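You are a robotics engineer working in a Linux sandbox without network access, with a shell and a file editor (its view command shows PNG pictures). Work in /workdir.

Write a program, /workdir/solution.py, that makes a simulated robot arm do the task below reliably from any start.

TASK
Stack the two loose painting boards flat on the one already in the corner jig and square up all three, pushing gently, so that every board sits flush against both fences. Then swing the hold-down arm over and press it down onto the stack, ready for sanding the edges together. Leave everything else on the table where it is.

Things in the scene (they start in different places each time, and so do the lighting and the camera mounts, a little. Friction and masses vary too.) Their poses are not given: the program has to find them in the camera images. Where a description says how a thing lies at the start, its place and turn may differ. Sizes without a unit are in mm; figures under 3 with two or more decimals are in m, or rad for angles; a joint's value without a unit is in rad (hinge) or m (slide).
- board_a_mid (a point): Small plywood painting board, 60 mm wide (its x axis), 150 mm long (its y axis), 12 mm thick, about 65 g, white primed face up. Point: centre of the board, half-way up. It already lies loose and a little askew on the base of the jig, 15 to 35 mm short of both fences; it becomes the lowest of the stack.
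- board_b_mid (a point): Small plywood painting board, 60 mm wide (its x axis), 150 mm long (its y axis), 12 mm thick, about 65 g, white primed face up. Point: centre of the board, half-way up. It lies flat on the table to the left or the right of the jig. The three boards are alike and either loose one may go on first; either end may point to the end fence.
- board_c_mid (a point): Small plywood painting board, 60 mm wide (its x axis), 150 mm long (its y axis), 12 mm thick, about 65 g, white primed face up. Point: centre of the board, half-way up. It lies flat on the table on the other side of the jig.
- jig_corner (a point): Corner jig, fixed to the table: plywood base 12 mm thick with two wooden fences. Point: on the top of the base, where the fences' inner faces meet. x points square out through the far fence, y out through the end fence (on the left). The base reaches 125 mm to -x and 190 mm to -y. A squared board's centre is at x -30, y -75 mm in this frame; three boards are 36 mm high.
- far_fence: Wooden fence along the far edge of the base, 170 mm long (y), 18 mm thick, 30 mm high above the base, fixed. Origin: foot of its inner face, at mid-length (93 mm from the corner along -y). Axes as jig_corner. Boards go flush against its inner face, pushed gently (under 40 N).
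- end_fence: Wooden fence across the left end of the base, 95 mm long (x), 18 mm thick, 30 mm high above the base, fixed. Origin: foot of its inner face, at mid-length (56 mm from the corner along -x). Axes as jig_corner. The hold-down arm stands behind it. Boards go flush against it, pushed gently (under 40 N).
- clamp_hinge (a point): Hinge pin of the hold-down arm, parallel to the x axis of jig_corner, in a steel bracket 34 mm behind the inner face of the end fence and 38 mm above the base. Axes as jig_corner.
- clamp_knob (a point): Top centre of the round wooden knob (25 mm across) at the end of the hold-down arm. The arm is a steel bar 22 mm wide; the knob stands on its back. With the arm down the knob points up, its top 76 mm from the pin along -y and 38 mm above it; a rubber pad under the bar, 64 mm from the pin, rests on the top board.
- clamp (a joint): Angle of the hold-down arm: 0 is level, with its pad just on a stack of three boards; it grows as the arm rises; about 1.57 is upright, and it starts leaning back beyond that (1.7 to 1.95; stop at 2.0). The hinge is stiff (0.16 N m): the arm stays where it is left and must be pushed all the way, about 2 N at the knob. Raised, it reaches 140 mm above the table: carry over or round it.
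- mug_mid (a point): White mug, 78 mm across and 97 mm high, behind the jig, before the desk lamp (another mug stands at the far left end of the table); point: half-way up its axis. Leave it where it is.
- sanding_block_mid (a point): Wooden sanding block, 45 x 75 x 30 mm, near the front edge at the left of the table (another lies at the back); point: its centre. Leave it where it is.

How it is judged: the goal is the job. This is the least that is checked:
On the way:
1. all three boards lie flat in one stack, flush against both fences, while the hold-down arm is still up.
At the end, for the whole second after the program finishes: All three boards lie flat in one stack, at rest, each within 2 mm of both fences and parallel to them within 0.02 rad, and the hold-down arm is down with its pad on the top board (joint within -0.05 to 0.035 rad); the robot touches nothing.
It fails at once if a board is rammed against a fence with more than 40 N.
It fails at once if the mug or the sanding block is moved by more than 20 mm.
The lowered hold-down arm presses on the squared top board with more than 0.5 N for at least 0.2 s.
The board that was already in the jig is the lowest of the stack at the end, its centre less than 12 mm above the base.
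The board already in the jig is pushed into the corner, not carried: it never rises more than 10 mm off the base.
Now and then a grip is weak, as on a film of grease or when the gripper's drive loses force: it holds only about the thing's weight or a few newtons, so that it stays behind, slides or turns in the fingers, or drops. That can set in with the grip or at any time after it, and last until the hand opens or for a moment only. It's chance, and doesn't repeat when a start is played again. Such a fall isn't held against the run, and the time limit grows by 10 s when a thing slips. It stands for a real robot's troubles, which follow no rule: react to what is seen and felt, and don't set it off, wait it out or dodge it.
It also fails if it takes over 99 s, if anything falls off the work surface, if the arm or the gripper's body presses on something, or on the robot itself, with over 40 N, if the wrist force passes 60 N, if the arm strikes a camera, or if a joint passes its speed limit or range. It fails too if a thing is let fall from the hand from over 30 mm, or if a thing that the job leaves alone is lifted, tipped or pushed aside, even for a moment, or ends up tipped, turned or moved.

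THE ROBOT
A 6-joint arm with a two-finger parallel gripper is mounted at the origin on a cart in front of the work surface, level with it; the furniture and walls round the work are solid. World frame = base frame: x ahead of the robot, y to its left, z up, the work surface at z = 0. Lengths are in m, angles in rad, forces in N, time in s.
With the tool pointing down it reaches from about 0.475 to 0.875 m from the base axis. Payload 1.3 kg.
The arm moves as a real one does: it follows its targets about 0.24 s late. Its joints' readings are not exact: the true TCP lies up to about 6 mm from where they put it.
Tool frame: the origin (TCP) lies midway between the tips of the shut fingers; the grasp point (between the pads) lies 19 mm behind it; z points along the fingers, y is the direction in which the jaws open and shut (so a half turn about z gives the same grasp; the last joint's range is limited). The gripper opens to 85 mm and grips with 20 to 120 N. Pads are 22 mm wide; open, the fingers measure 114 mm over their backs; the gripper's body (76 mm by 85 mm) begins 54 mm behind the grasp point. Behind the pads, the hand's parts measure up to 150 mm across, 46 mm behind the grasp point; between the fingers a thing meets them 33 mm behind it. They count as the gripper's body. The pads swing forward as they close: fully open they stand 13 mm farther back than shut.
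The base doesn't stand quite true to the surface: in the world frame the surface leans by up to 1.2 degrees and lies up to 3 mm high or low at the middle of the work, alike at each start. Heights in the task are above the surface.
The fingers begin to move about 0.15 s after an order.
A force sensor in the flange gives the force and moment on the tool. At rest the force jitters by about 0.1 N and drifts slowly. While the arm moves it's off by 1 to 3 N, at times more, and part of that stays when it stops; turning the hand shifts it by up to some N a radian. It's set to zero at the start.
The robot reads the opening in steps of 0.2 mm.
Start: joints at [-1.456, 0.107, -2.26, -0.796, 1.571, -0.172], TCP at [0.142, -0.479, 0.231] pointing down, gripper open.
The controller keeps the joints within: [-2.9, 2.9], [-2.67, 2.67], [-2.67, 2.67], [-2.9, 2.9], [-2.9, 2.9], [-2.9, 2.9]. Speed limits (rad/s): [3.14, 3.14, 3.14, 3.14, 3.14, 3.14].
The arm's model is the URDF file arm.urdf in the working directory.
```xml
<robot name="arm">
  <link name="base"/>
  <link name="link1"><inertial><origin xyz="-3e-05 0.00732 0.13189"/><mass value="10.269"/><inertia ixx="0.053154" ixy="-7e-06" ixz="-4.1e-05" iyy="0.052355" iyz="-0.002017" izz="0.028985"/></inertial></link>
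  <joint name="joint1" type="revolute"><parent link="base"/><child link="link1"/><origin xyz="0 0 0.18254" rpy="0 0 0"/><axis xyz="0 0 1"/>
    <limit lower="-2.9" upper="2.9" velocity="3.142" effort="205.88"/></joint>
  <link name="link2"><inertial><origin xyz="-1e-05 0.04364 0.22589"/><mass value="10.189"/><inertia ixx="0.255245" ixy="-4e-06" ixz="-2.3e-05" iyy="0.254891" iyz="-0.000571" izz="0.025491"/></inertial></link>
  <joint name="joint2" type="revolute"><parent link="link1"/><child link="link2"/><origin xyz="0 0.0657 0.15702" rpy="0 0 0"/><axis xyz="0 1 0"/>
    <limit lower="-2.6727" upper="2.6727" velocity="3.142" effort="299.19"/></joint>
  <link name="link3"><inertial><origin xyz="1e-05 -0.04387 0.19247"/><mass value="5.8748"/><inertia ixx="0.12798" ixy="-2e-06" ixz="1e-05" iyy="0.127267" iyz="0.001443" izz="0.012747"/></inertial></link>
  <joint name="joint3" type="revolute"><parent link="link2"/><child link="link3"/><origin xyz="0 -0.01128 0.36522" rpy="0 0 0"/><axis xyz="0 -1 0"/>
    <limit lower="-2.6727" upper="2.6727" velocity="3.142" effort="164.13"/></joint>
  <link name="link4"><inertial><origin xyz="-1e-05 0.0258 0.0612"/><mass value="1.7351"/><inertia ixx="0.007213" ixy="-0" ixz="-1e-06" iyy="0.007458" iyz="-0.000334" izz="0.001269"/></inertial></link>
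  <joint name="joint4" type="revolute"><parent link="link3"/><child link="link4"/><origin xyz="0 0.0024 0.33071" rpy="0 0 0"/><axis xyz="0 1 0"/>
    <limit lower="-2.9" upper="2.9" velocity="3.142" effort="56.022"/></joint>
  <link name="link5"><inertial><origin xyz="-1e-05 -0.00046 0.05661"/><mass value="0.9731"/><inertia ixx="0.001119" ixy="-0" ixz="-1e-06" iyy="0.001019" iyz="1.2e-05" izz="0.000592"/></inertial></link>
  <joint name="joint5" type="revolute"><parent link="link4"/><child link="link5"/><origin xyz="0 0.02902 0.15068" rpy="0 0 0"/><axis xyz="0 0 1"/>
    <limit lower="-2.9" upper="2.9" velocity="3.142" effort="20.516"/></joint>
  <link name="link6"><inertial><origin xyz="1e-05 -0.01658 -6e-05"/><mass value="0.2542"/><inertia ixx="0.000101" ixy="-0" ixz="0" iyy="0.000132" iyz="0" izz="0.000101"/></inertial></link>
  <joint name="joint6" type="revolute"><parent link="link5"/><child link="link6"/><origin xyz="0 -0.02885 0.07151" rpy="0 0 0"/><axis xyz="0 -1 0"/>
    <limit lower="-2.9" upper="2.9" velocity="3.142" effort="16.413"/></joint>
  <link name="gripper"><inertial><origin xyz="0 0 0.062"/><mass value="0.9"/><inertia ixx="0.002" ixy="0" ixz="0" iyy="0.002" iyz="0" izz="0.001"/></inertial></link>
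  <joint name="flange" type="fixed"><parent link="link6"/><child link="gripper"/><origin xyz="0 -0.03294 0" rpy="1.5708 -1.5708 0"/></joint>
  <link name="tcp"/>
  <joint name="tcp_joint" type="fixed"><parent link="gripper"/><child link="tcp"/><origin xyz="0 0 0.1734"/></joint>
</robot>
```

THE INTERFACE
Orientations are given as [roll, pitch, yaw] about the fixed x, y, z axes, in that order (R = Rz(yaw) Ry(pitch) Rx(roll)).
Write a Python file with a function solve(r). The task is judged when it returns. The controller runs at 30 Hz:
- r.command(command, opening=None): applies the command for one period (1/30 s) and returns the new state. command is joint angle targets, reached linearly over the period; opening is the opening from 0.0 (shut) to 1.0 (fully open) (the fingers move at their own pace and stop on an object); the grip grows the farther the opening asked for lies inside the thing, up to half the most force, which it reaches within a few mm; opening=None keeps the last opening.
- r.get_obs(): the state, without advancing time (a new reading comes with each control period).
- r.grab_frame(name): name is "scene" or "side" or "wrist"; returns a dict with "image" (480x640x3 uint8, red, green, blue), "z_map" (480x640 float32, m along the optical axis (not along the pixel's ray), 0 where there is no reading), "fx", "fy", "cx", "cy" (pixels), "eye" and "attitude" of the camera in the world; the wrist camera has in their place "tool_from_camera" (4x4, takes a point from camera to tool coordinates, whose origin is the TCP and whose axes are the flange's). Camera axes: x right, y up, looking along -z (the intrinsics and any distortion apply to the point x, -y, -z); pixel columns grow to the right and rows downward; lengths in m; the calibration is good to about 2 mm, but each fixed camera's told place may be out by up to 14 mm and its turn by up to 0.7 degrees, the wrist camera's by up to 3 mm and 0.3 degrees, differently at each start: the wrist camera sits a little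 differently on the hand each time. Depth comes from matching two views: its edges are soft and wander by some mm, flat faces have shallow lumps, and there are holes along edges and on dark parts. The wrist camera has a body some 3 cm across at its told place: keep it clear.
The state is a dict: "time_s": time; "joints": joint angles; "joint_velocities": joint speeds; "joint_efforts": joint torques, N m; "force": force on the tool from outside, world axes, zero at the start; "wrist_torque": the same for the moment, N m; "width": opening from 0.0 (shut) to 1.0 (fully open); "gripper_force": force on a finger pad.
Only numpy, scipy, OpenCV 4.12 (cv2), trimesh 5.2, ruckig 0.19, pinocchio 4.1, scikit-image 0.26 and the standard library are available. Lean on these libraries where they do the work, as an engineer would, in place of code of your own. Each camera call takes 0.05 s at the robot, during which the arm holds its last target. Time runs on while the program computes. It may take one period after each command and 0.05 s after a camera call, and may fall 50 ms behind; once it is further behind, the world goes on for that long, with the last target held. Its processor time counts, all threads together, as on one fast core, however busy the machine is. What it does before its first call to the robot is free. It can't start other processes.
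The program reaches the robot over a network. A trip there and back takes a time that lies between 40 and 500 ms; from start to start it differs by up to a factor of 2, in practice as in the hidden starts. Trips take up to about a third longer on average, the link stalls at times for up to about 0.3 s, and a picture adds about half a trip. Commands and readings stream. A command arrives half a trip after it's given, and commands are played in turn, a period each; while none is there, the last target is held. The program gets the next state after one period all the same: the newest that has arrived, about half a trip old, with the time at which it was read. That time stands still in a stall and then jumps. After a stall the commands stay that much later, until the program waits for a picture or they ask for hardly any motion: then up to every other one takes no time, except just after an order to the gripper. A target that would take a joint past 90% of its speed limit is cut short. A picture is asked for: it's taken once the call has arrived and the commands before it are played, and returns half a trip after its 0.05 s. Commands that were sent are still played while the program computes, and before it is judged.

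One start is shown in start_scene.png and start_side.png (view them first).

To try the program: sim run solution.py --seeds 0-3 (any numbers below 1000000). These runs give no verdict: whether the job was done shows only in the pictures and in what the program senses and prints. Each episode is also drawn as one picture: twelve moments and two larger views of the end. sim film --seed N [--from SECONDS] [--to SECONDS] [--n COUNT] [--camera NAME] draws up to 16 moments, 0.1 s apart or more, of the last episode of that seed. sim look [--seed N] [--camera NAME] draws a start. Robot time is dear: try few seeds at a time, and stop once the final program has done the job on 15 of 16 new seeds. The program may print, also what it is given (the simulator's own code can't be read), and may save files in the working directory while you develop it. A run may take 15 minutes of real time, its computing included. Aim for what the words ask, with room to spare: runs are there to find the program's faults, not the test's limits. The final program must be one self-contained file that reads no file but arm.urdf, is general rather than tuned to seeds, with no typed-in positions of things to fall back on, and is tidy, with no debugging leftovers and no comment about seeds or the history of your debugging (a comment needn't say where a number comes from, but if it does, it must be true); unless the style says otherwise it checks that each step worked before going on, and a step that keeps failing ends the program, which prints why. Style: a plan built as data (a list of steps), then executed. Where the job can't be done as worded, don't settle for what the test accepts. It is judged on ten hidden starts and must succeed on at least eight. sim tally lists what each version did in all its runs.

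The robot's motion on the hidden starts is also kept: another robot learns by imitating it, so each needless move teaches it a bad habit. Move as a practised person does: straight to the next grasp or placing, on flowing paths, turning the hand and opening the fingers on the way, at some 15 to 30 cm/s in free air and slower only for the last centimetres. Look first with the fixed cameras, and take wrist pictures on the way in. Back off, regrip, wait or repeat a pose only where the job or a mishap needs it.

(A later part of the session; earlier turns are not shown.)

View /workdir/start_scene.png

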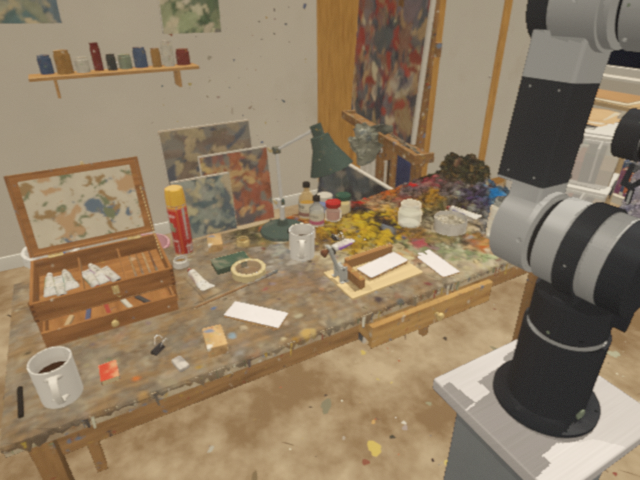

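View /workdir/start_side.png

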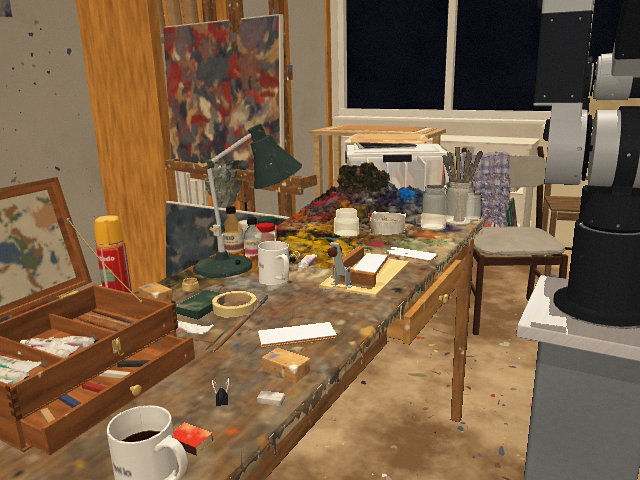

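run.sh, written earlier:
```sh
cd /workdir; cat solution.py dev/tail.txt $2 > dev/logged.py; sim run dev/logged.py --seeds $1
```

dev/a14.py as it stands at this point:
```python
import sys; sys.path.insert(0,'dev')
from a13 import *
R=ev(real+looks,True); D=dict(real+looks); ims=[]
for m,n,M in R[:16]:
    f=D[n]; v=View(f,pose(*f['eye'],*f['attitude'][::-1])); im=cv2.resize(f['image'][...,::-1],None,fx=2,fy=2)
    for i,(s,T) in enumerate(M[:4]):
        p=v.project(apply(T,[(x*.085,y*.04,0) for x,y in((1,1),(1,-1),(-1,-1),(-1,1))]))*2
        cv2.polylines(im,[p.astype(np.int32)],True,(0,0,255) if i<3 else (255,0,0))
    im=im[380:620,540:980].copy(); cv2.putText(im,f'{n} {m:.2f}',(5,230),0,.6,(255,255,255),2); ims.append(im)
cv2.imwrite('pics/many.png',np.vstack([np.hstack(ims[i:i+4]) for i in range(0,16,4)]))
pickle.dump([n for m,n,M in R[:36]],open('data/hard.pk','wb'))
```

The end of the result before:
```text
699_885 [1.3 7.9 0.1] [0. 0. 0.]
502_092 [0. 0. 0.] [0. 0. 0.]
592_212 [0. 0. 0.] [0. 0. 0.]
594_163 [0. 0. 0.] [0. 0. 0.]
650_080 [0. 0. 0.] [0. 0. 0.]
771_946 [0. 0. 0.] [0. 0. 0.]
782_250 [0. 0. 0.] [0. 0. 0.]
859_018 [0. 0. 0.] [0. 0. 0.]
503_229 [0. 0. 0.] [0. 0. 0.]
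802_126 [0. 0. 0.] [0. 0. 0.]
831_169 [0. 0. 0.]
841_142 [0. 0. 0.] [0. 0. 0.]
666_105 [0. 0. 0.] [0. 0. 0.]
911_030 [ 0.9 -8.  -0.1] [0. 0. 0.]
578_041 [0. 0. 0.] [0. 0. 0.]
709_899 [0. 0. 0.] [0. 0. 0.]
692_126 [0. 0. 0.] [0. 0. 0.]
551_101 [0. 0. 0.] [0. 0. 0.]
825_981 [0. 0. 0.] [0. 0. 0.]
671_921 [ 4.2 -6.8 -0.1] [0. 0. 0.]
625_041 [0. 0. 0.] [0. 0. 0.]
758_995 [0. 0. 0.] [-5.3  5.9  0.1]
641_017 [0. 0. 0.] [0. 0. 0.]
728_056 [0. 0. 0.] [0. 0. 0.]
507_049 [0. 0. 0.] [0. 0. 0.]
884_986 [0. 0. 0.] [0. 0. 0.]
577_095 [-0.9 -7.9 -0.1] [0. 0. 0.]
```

```bash
cd /workdir && sim run solution.py --seeds 302 | grep -v drawn; sim tally | tail -1
```

```text
seed 302: ran (40.98 s, 0.07 s of it while the program computed)
  peaks (forces smoothed over 0.04 s; joint_speed as a share of its limit): {'wrist_N': 18.81, 'joint_speed': 0.53}
  printed:
    Done: the stack is square and clamped.
1 run
version 17, solution.py as it stands: 1 runs, on seeds 302; peak wrist force 19 N, highest fall 0 mm, largest shift of a thing to be left alone 1 mm
```

```bash
cd /workdir && cat > dev/idle.py <<'E'
def solve(r):
    q = r.get_obs()["joints"]
    for _ in range(60):
        r.command(q)
E
sim run dev/idle.py --seeds 302 | head -1; sim tally | tail -3
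```

```text
seed 302: ran (3.37 s)
version 16, dev/logged.py: 1 runs, on seeds 302; peak wrist force 20 N, highest fall 0 mm, largest shift of a thing to be left alone 1 mm
version 17, solution.py as it stands: 1 runs, on seeds 302; peak wrist force 19 N, highest fall 0 mm, largest shift of a thing to be left alone 1 mm
version 18, dev/idle.py: 1 runs, on seeds 302; peak wrist force 0 N, highest fall 0 mm, largest shift of a thing to be left alone 0 mm
```

```bash
cd /workdir && cat > dev/stop.txt <<'E'

def _shot(job):
    job.arm.wait(0.4); job.robot.grab_frame('wrist')
PLAN=PLAN[:3]+[Step('shot',_shot)]
E
sh dev/run.sh 302 dev/stop.txt | head -8; sim tally | tail -2; python - <<'E'
import pickle,cv2,numpy as np
log,fr,J=pickle.load(open('/workdir/data/r_577_095.pkl','rb'))
a=fr[3][2]['image'][20:140,250:410,::-1]; b=fr[4][2]['image'][...,::-1]
cv2.imwrite('/workdir/pics/o.png',np.hstack([cv2.resize(a,None,fx=4,fy=4,interpolation=cv2.INTER_CUBIC),b]))
E
```

View /workdir/pics/o.png

```text
seed 302: ran (10.43 s, 0.06 s of it while the program computed)
  peaks (forces smoothed over 0.04 s; joint_speed as a share of its limit): {'wrist_N': 10.35, 'joint_speed': 0.21}
  printed:
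        0.0 survey the table: 
        0.0 locate the jig: jig [0.5976 0.1913 0.0113] 0.159 n [ 0.0031 -0.0083] A [-0.051  -0.0956] 0.114 clamp -0.0301
        4.4 pick the left board: [0.4717 0.4037 0.013 ] 1.46 tilt 0.000 inhand [0.     0.     0.0142] room 0.0646
    Done: the stack is square and clamped.
    tag 577_095
version 18, dev/idle.py: 1 runs, on seeds 302; peak wrist force 0 N, highest fall 0 mm, largest shift of a thing to be left alone 0 mm
version 19, dev/logged.py: 1 runs, on seeds 302; peak wrist force 10 N, highest fall 0 mm, largest shift of a thing to be left alone 1 mm
```

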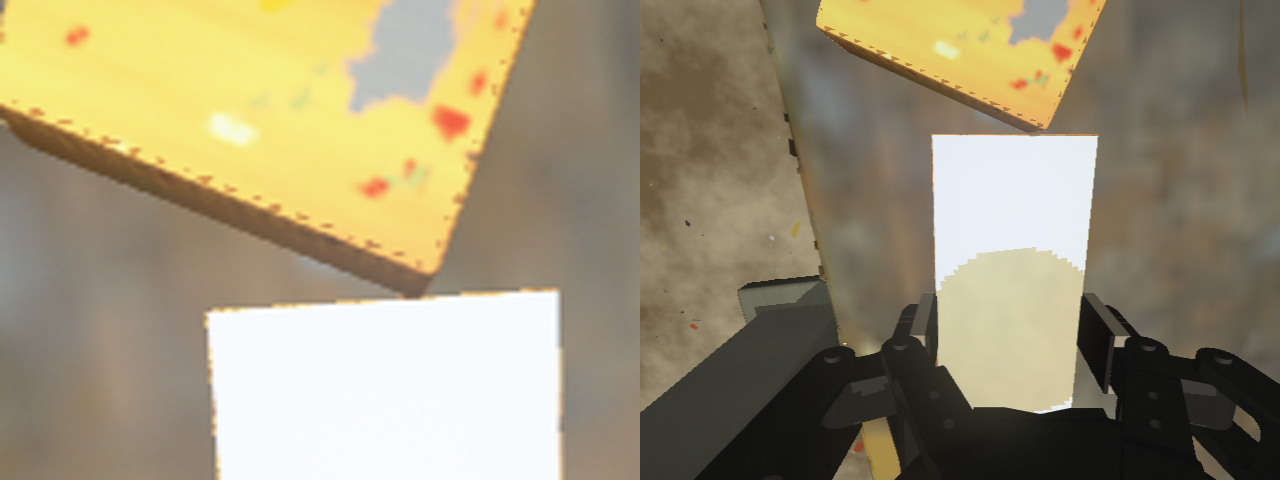

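```bash
cd /workdir && sim run solution.py --seeds 400-407 | grep -v drawn; sim tally | grep "as it stands"
```

```text
seed 400: ran (38.63 s, 0.06 s of it while the program computed)
  peaks (forces smoothed over 0.04 s; joint_speed as a share of its limit): {'wrist_N': 20.74, 'joint_speed': 0.54}
  printed:
    Done: the stack is square and clamped.
seed 401: ran (51.04 s, 0.06 s of it while the program computed)
  peaks (forces smoothed over 0.04 s; joint_speed as a share of its limit): {'wrist_N': 18.81, 'joint_speed': 0.55}
  printed:
    Could not stack the right board: the board slipped out of the fingers. Trying again.
    Could not check the stack: the top board is not flush with the fences. Trying again.
    Done: the stack is square and clamped.
seed 402: ran (39.01 s, 0.06 s of it while the program computed)
  peaks (forces smoothed over 0.04 s; joint_speed as a share of its limit): {'wrist_N': 19.11, 'joint_speed': 0.54}
  printed:
    Done: the stack is square and clamped.
seed 403: ran (39.17 s, 0.06 s of it while the program computed)
  peaks (forces smoothed over 0.04 s; joint_speed as a share of its limit): {'wrist_N': 19.52, 'joint_speed': 0.55}
  printed:
    Done: the stack is square and clamped.
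seed 404: ran (40.14 s, 0.07 s of it while the program computed)
  peaks (forces smoothed over 0.04 s; joint_speed as a share of its limit): {'wrist_N': 16.08, 'joint_speed': 0.53}
  printed:
    Done: the stack is square and clamped.
seed 405: ran (39.89 s, 0.07 s of it while the program computed)
  peaks (forces smoothed over 0.04 s; joint_speed as a share of its limit): {'wrist_N': 17.96, 'joint_speed': 0.55}
  printed:
    Done: the stack is square and clamped.
seed 406: ran (40.33 s, 0.07 s of it while the program computed)
  peaks (forces smoothed over 0.04 s; joint_speed as a share of its limit): {'wrist_N': 19.2, 'joint_speed': 0.54}
  printed:
    Done: the stack is square and clamped.
seed 407: ran (38.48 s, 0.05 s of it while the program computed)
  peaks (forces smoothed over 0.04 s; joint_speed as a share of its limit): {'wrist_N': 16.58, 'joint_speed': 0.54}
  printed:
    Done: the stack is square and clamped.
8 run
version 17, solution.py as it stands: 9 runs, on seeds 302,400-407; peak wrist force 21 N, highest fall 0 mm, largest shift of a thing to be left alone 1 mm
```

```bash
cd /workdir && sim run solution.py --seeds 408-415 | grep -v drawn; sim tally | grep "as it stands"; python - <<'E'
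import cv2,glob,numpy as np
t=[]
for s in range(400,416):
    im=cv2.imread(glob.glob(f'pics/film_*_{s}.png')[0])
    w=im[675:1000,210:470].copy(); sd=cv2.resize(im[880:1010,860:1000],(260,240),interpolation=cv2.INTER_CUBIC)
    cv2.putText(w,str(s),(5,20),0,.7,(255,255,255),2); t.append(np.vstack([w,sd]))
cv2.imwrite('pics/many.png',np.vstack([np.hstack(t[:8]),np.hstack(t[8:])]))
E
```

View /workdir/pics/many.png

```text
seed 408: ran (41.32 s, 0.06 s of it while the program computed)
  peaks (forces smoothed over 0.04 s; joint_speed as a share of its limit): {'wrist_N': 14.98, 'joint_speed': 0.54}
  printed:
    Could not stack the right board: the board slipped out of the fingers. Trying again.
    Done: the stack is square and clamped.
seed 409: ran (40.04 s, 0.06 s of it while the program computed)
  peaks (forces smoothed over 0.04 s; joint_speed as a share of its limit): {'wrist_N': 16.14, 'joint_speed': 0.54}
  printed:
    Done: the stack is square and clamped.
seed 410: ran (37.92 s, 0.05 s of it while the program computed)
  peaks (forces smoothed over 0.04 s; joint_speed as a share of its limit): {'wrist_N': 15.14, 'joint_speed': 0.54}
  printed:
    Done: the stack is square and clamped.
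seed 411: ran (40.33 s, 0.07 s of it while the program computed)
  peaks (forces smoothed over 0.04 s; joint_speed as a share of its limit): {'wrist_N': 16.57, 'joint_speed': 0.54}
  printed:
    Done: the stack is square and clamped.
seed 412: ran (39.67 s, 0.11 s of it while the program computed)
  peaks (forces smoothed over 0.04 s; joint_speed as a share of its limit): {'wrist_N': 16.13, 'joint_speed': 0.54}
  printed:
    Done: the stack is square and clamped.
seed 413: ran (37.63 s, 0.06 s of it while the program computed)
  peaks (forces smoothed over 0.04 s; joint_speed as a share of its limit): {'wrist_N': 16.61, 'joint_speed': 0.54}
  printed:
    Done: the stack is square and clamped.
seed 414: ran (44.67 s, 0.06 s of it while the program computed)
  peaks (forces smoothed over 0.04 s; joint_speed as a share of its limit): {'wrist_N': 15.54, 'joint_speed': 0.52}
  printed:
    Could not stack the right board: the board was not felt to come down on the stack. Trying again.
    Done: the stack is square and clamped.
seed 415: ran (58.18 s, 0.05 s of it while the program computed)
  peaks (forces smoothed over 0.04 s; joint_speed as a share of its limit): {'wrist_N': 19.3, 'joint_speed': 0.54}
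  printed:
    Could not stack the right board: the board slipped out of the fingers. Trying again.
    Could not stack the right board: the board slipped out of the fingers. Trying again.
    Could not check the stack: the top board is not flush with the fences. Trying again.
    Done: the stack is square and clamped.
8 run
version 17, solution.py as it stands: 17 runs, on seeds 302,400-415; peak wrist force 21 N, highest fall 44 mm, largest shift of a thing to be left alone 1 mm
```

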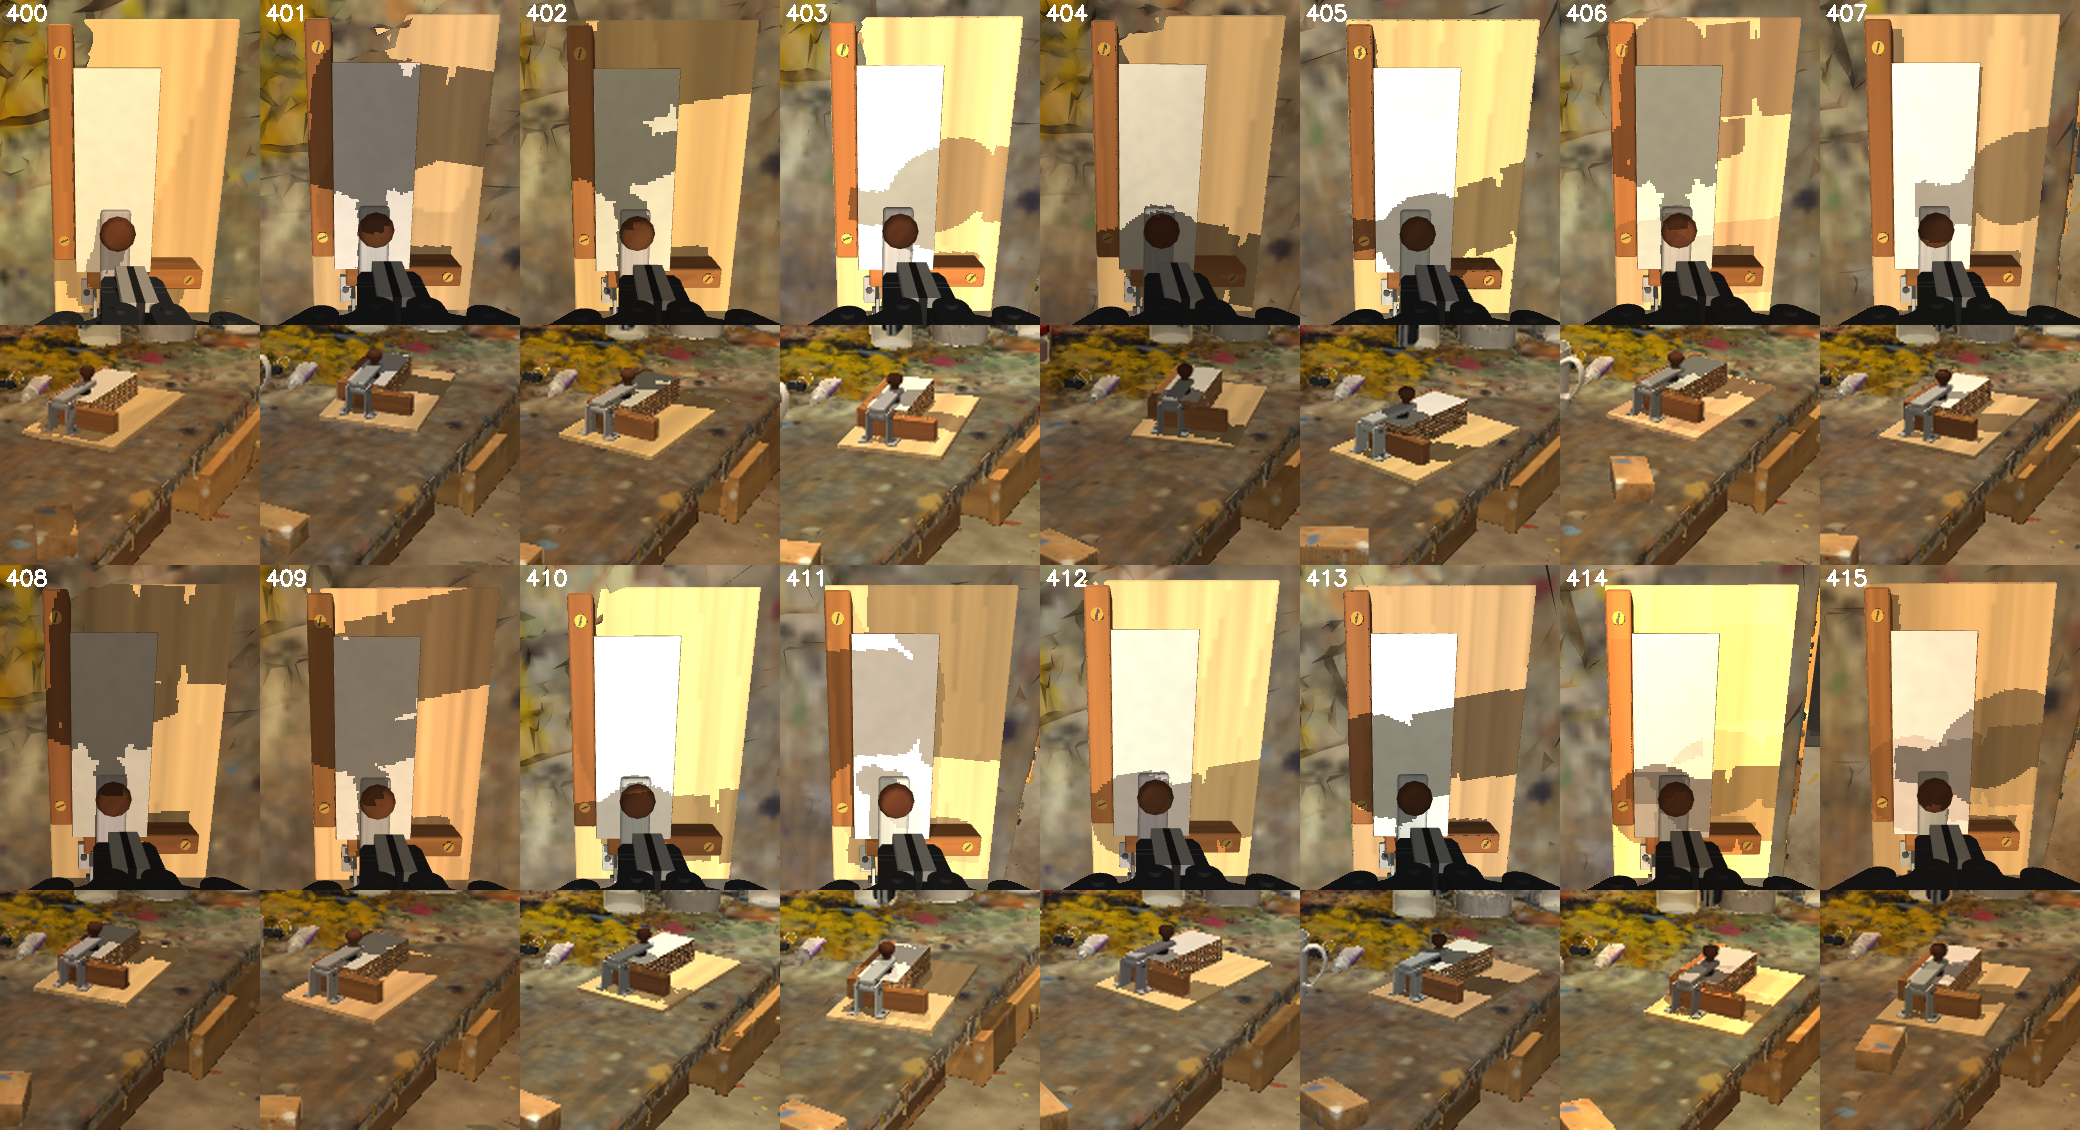

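```bash
cd /workdir && sim film --seed 415 --from 16.5 --to 31.5 --n 16 --camera wrist; sim film --seed 414 --from 17.5 --to 25 --n 16 --camera wrist; sim film --seed 408 --from 16 --to 22 --n 16 --camera wrist; sim film --seed 401 --from 16.5 --to 39 --n 16 --camera wrist
```

```text
picture: /workdir/pics/part_3_415.png
picture: /workdir/pics/part_4_414.png
picture: /workdir/pics/part_5_408.png
picture: /workdir/pics/part_6_401.png
```

View /workdir/pics/part_3_415.png

View /workdir/pics/part_4_414.png

View /workdir/pics/part_5_408.png

View /workdir/pics/part_6_401.png

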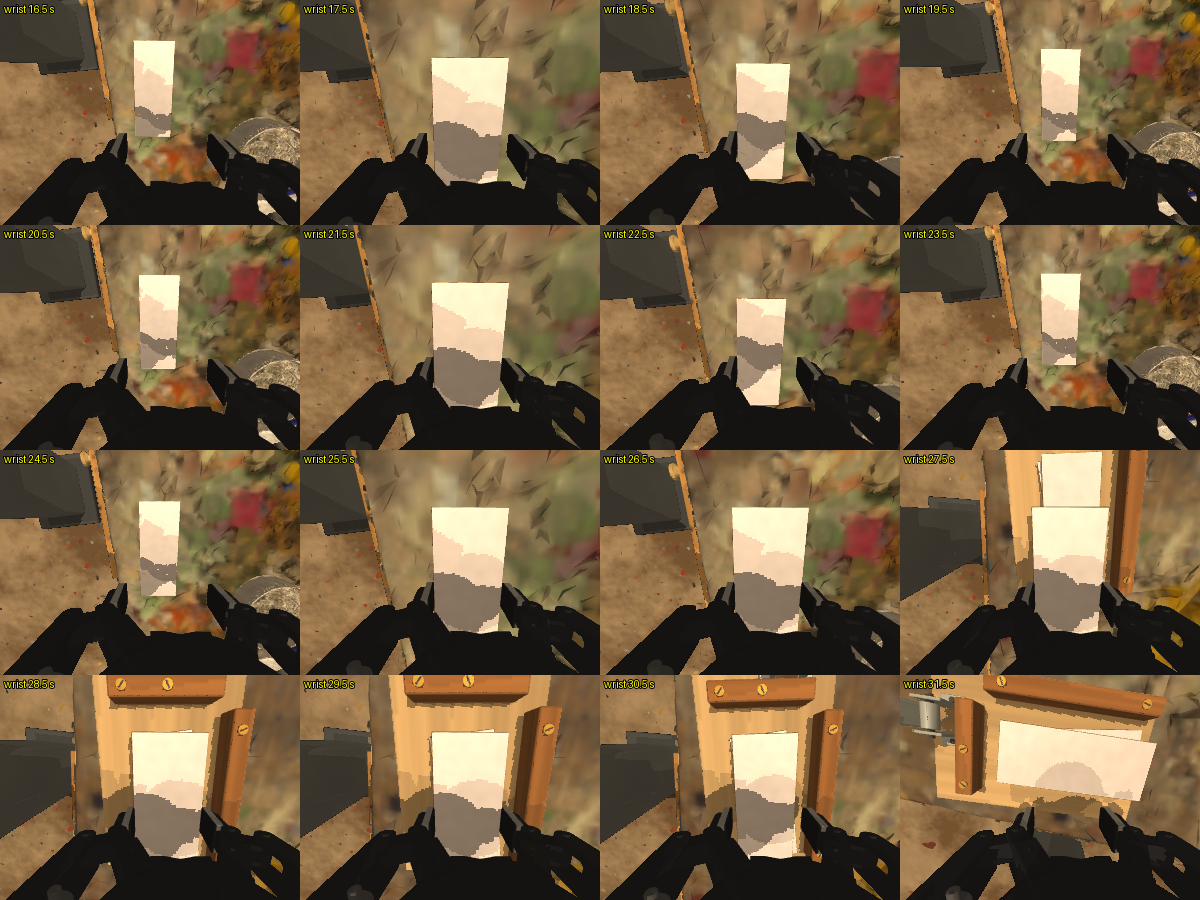

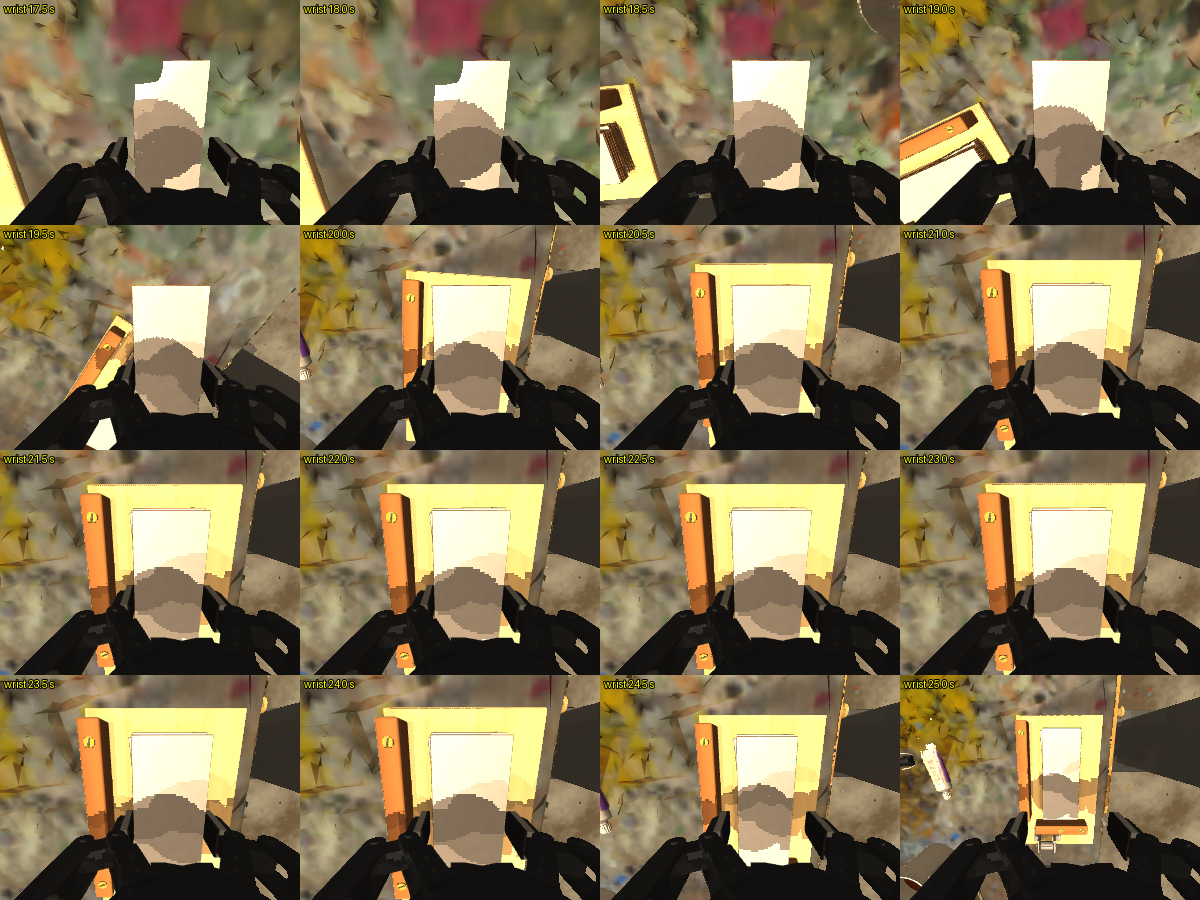

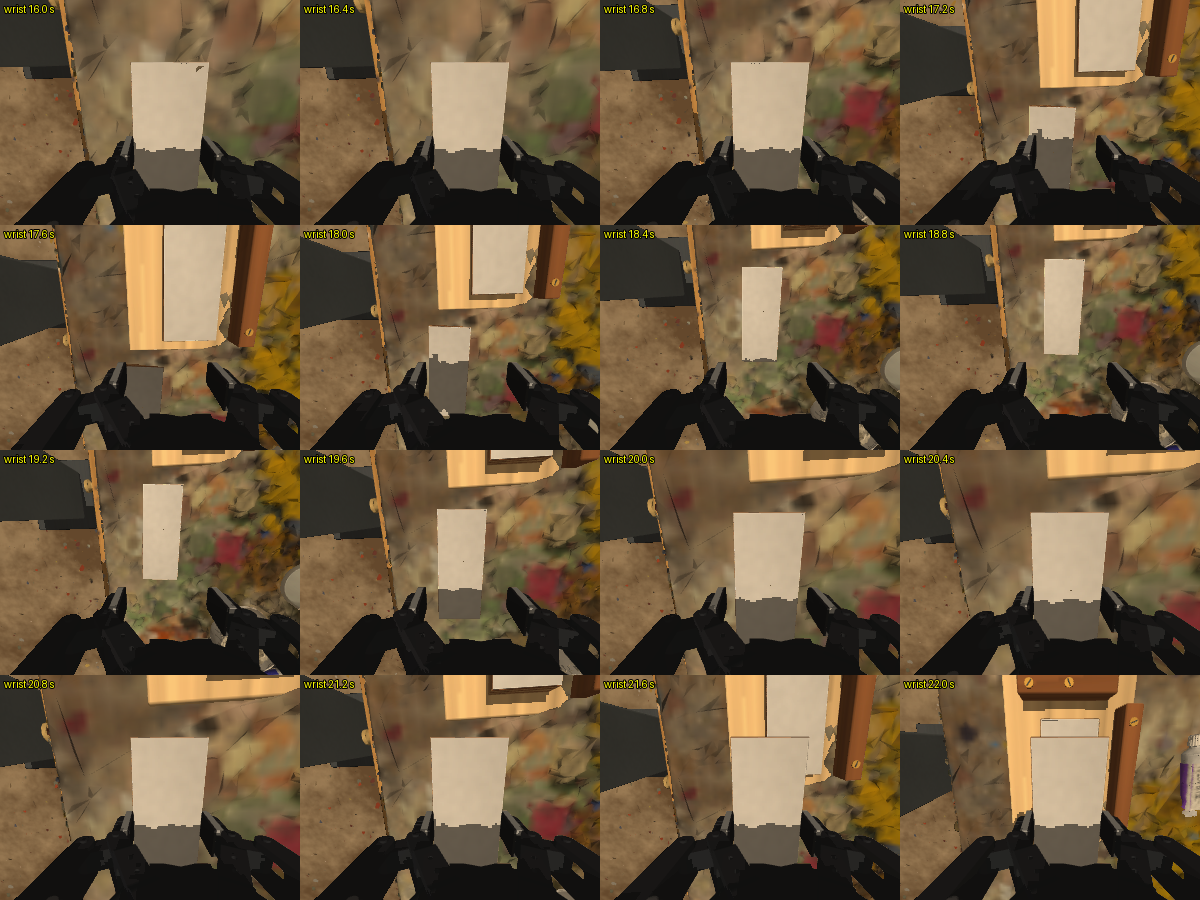

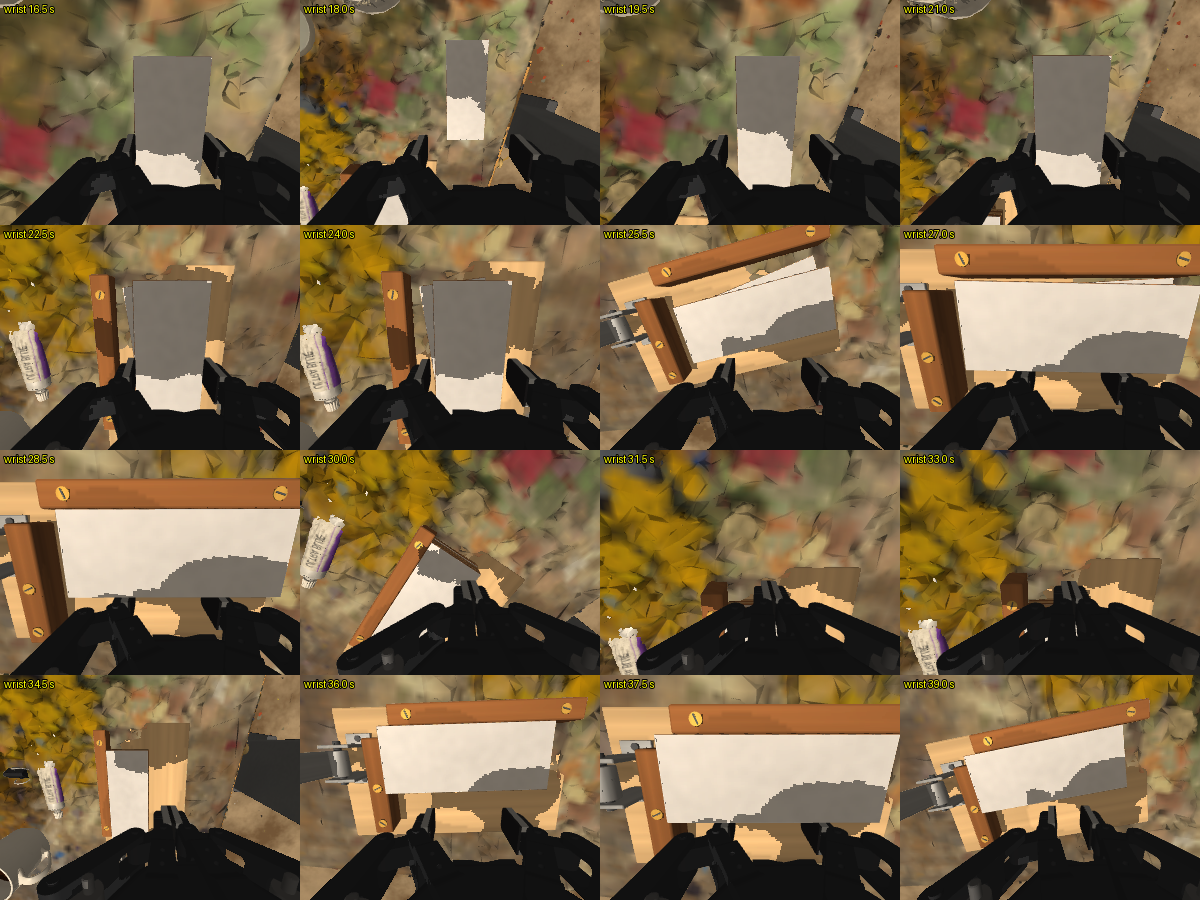

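```bash
cd /workdir && sim film --seed 401 --from 33.6 --to 35.1 --n 4 --camera wrist; sim film --seed 415 --from 39.5 --to 42.5 --n 4 --camera wrist; python -c "
import cv2,glob,numpy as np
a=[cv2.imread(f) for f in ('pics/part_7_401.png','pics/part_8_415.png')]; print([x.shape for x in a])
cv2.imwrite('pics/o.png',np.vstack(a))"
```

View /workdir/pics/o.png

```text
picture: /workdir/pics/part_7_401.png
picture: /workdir/pics/part_8_415.png
[(900, 1200, 3), (900, 1200, 3)]
```

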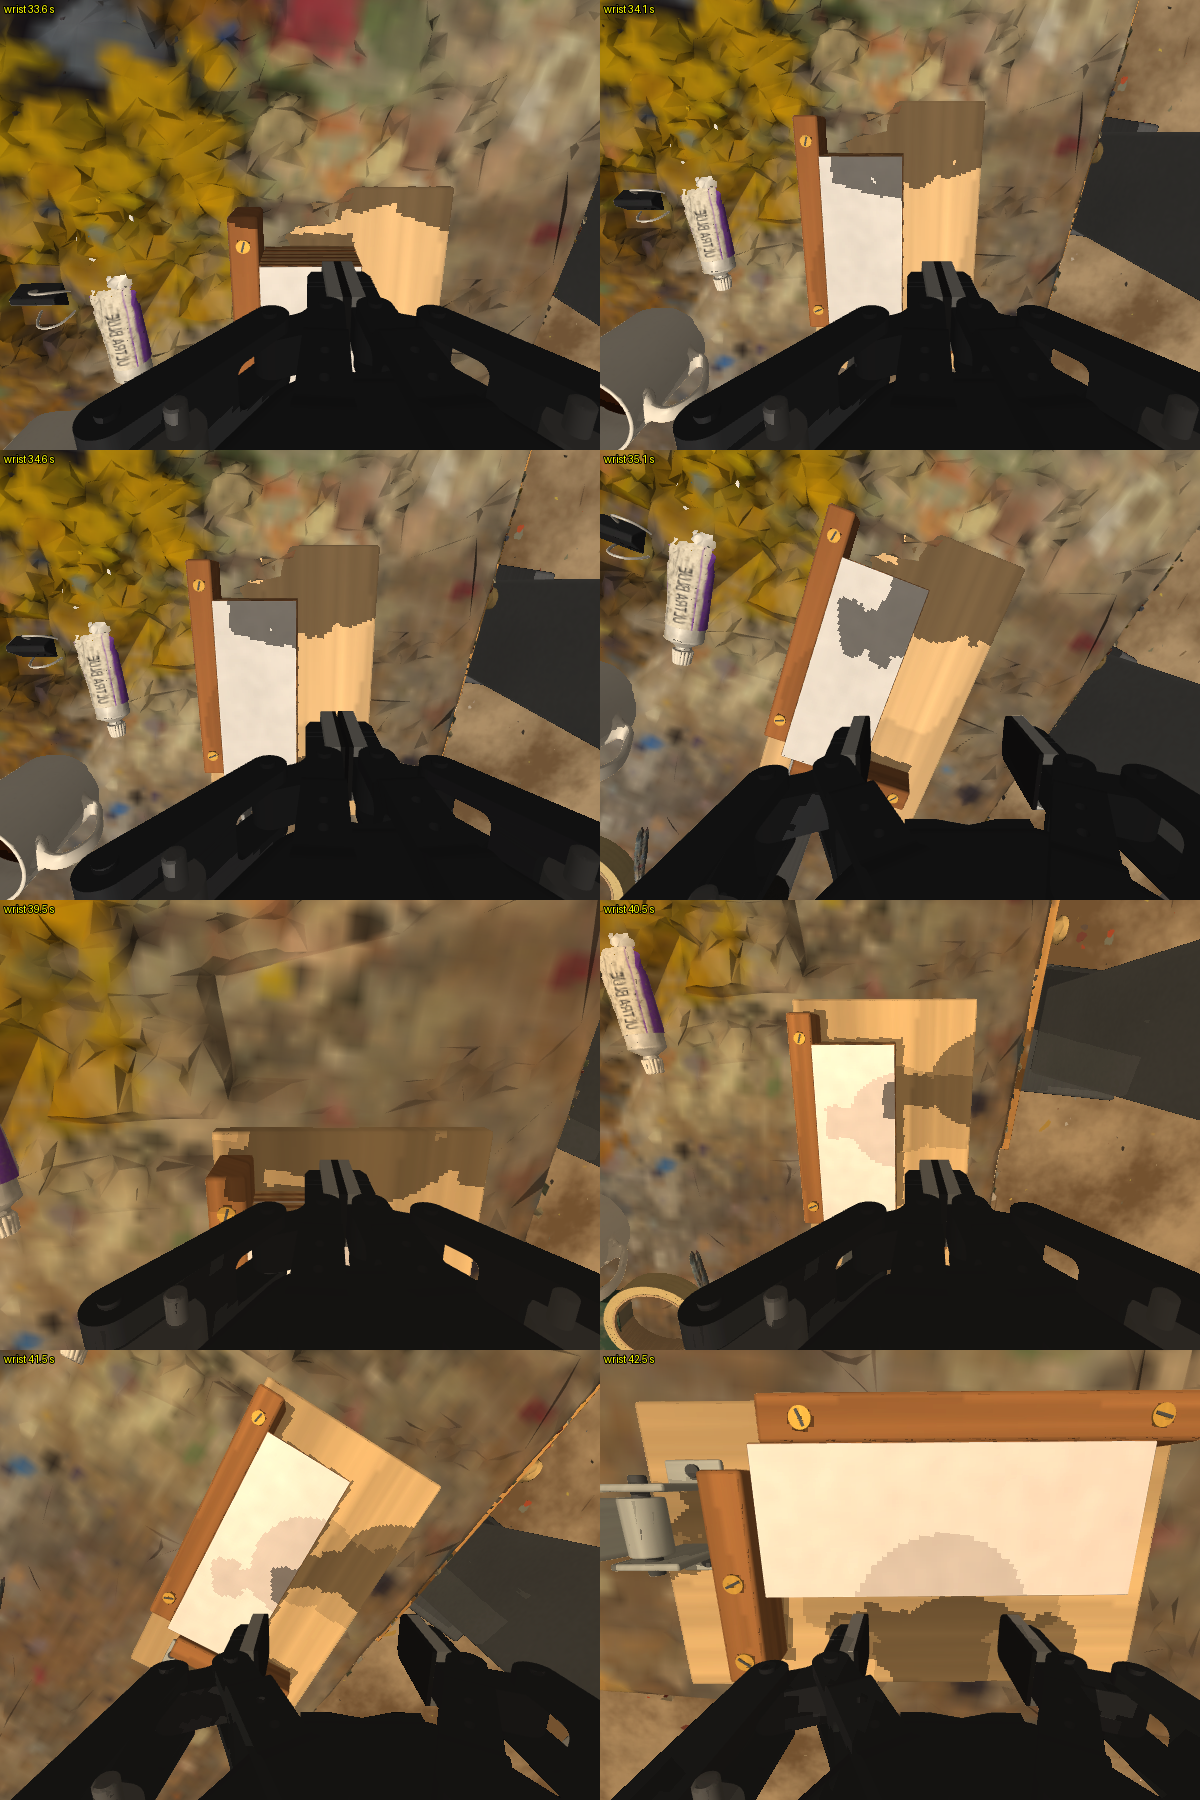

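```bash
cd /workdir && python - <<'E'
import ast,re
s=open('solution.py').read(); t=ast.parse(s)
names=[n.name for n in ast.walk(t) if isinstance(n,(ast.FunctionDef,ast.ClassDef))]+[x.id for n in t.body if isinstance(n,ast.Assign) for tg in n.targets for x in ast.walk(tg) if isinstance(x,ast.Name)]
print('unused:',[n for n in names if len(re.findall(r'\b'+n+r'\b',s))<2 ], 'lines',s.count('\n'),'max',max(map(len,s.split('\n'))))
E
grep -niE "seed|debug|open\(|pickle" solution.py; sim tally | grep "as it stands"
```

```text
unused: [] lines 1013 max 120
version 17, solution.py as it stands: 17 runs, on seeds 302,400-415; peak wrist force 21 N, highest fall 44 mm, largest shift of a thing to be left alone 1 mm
```

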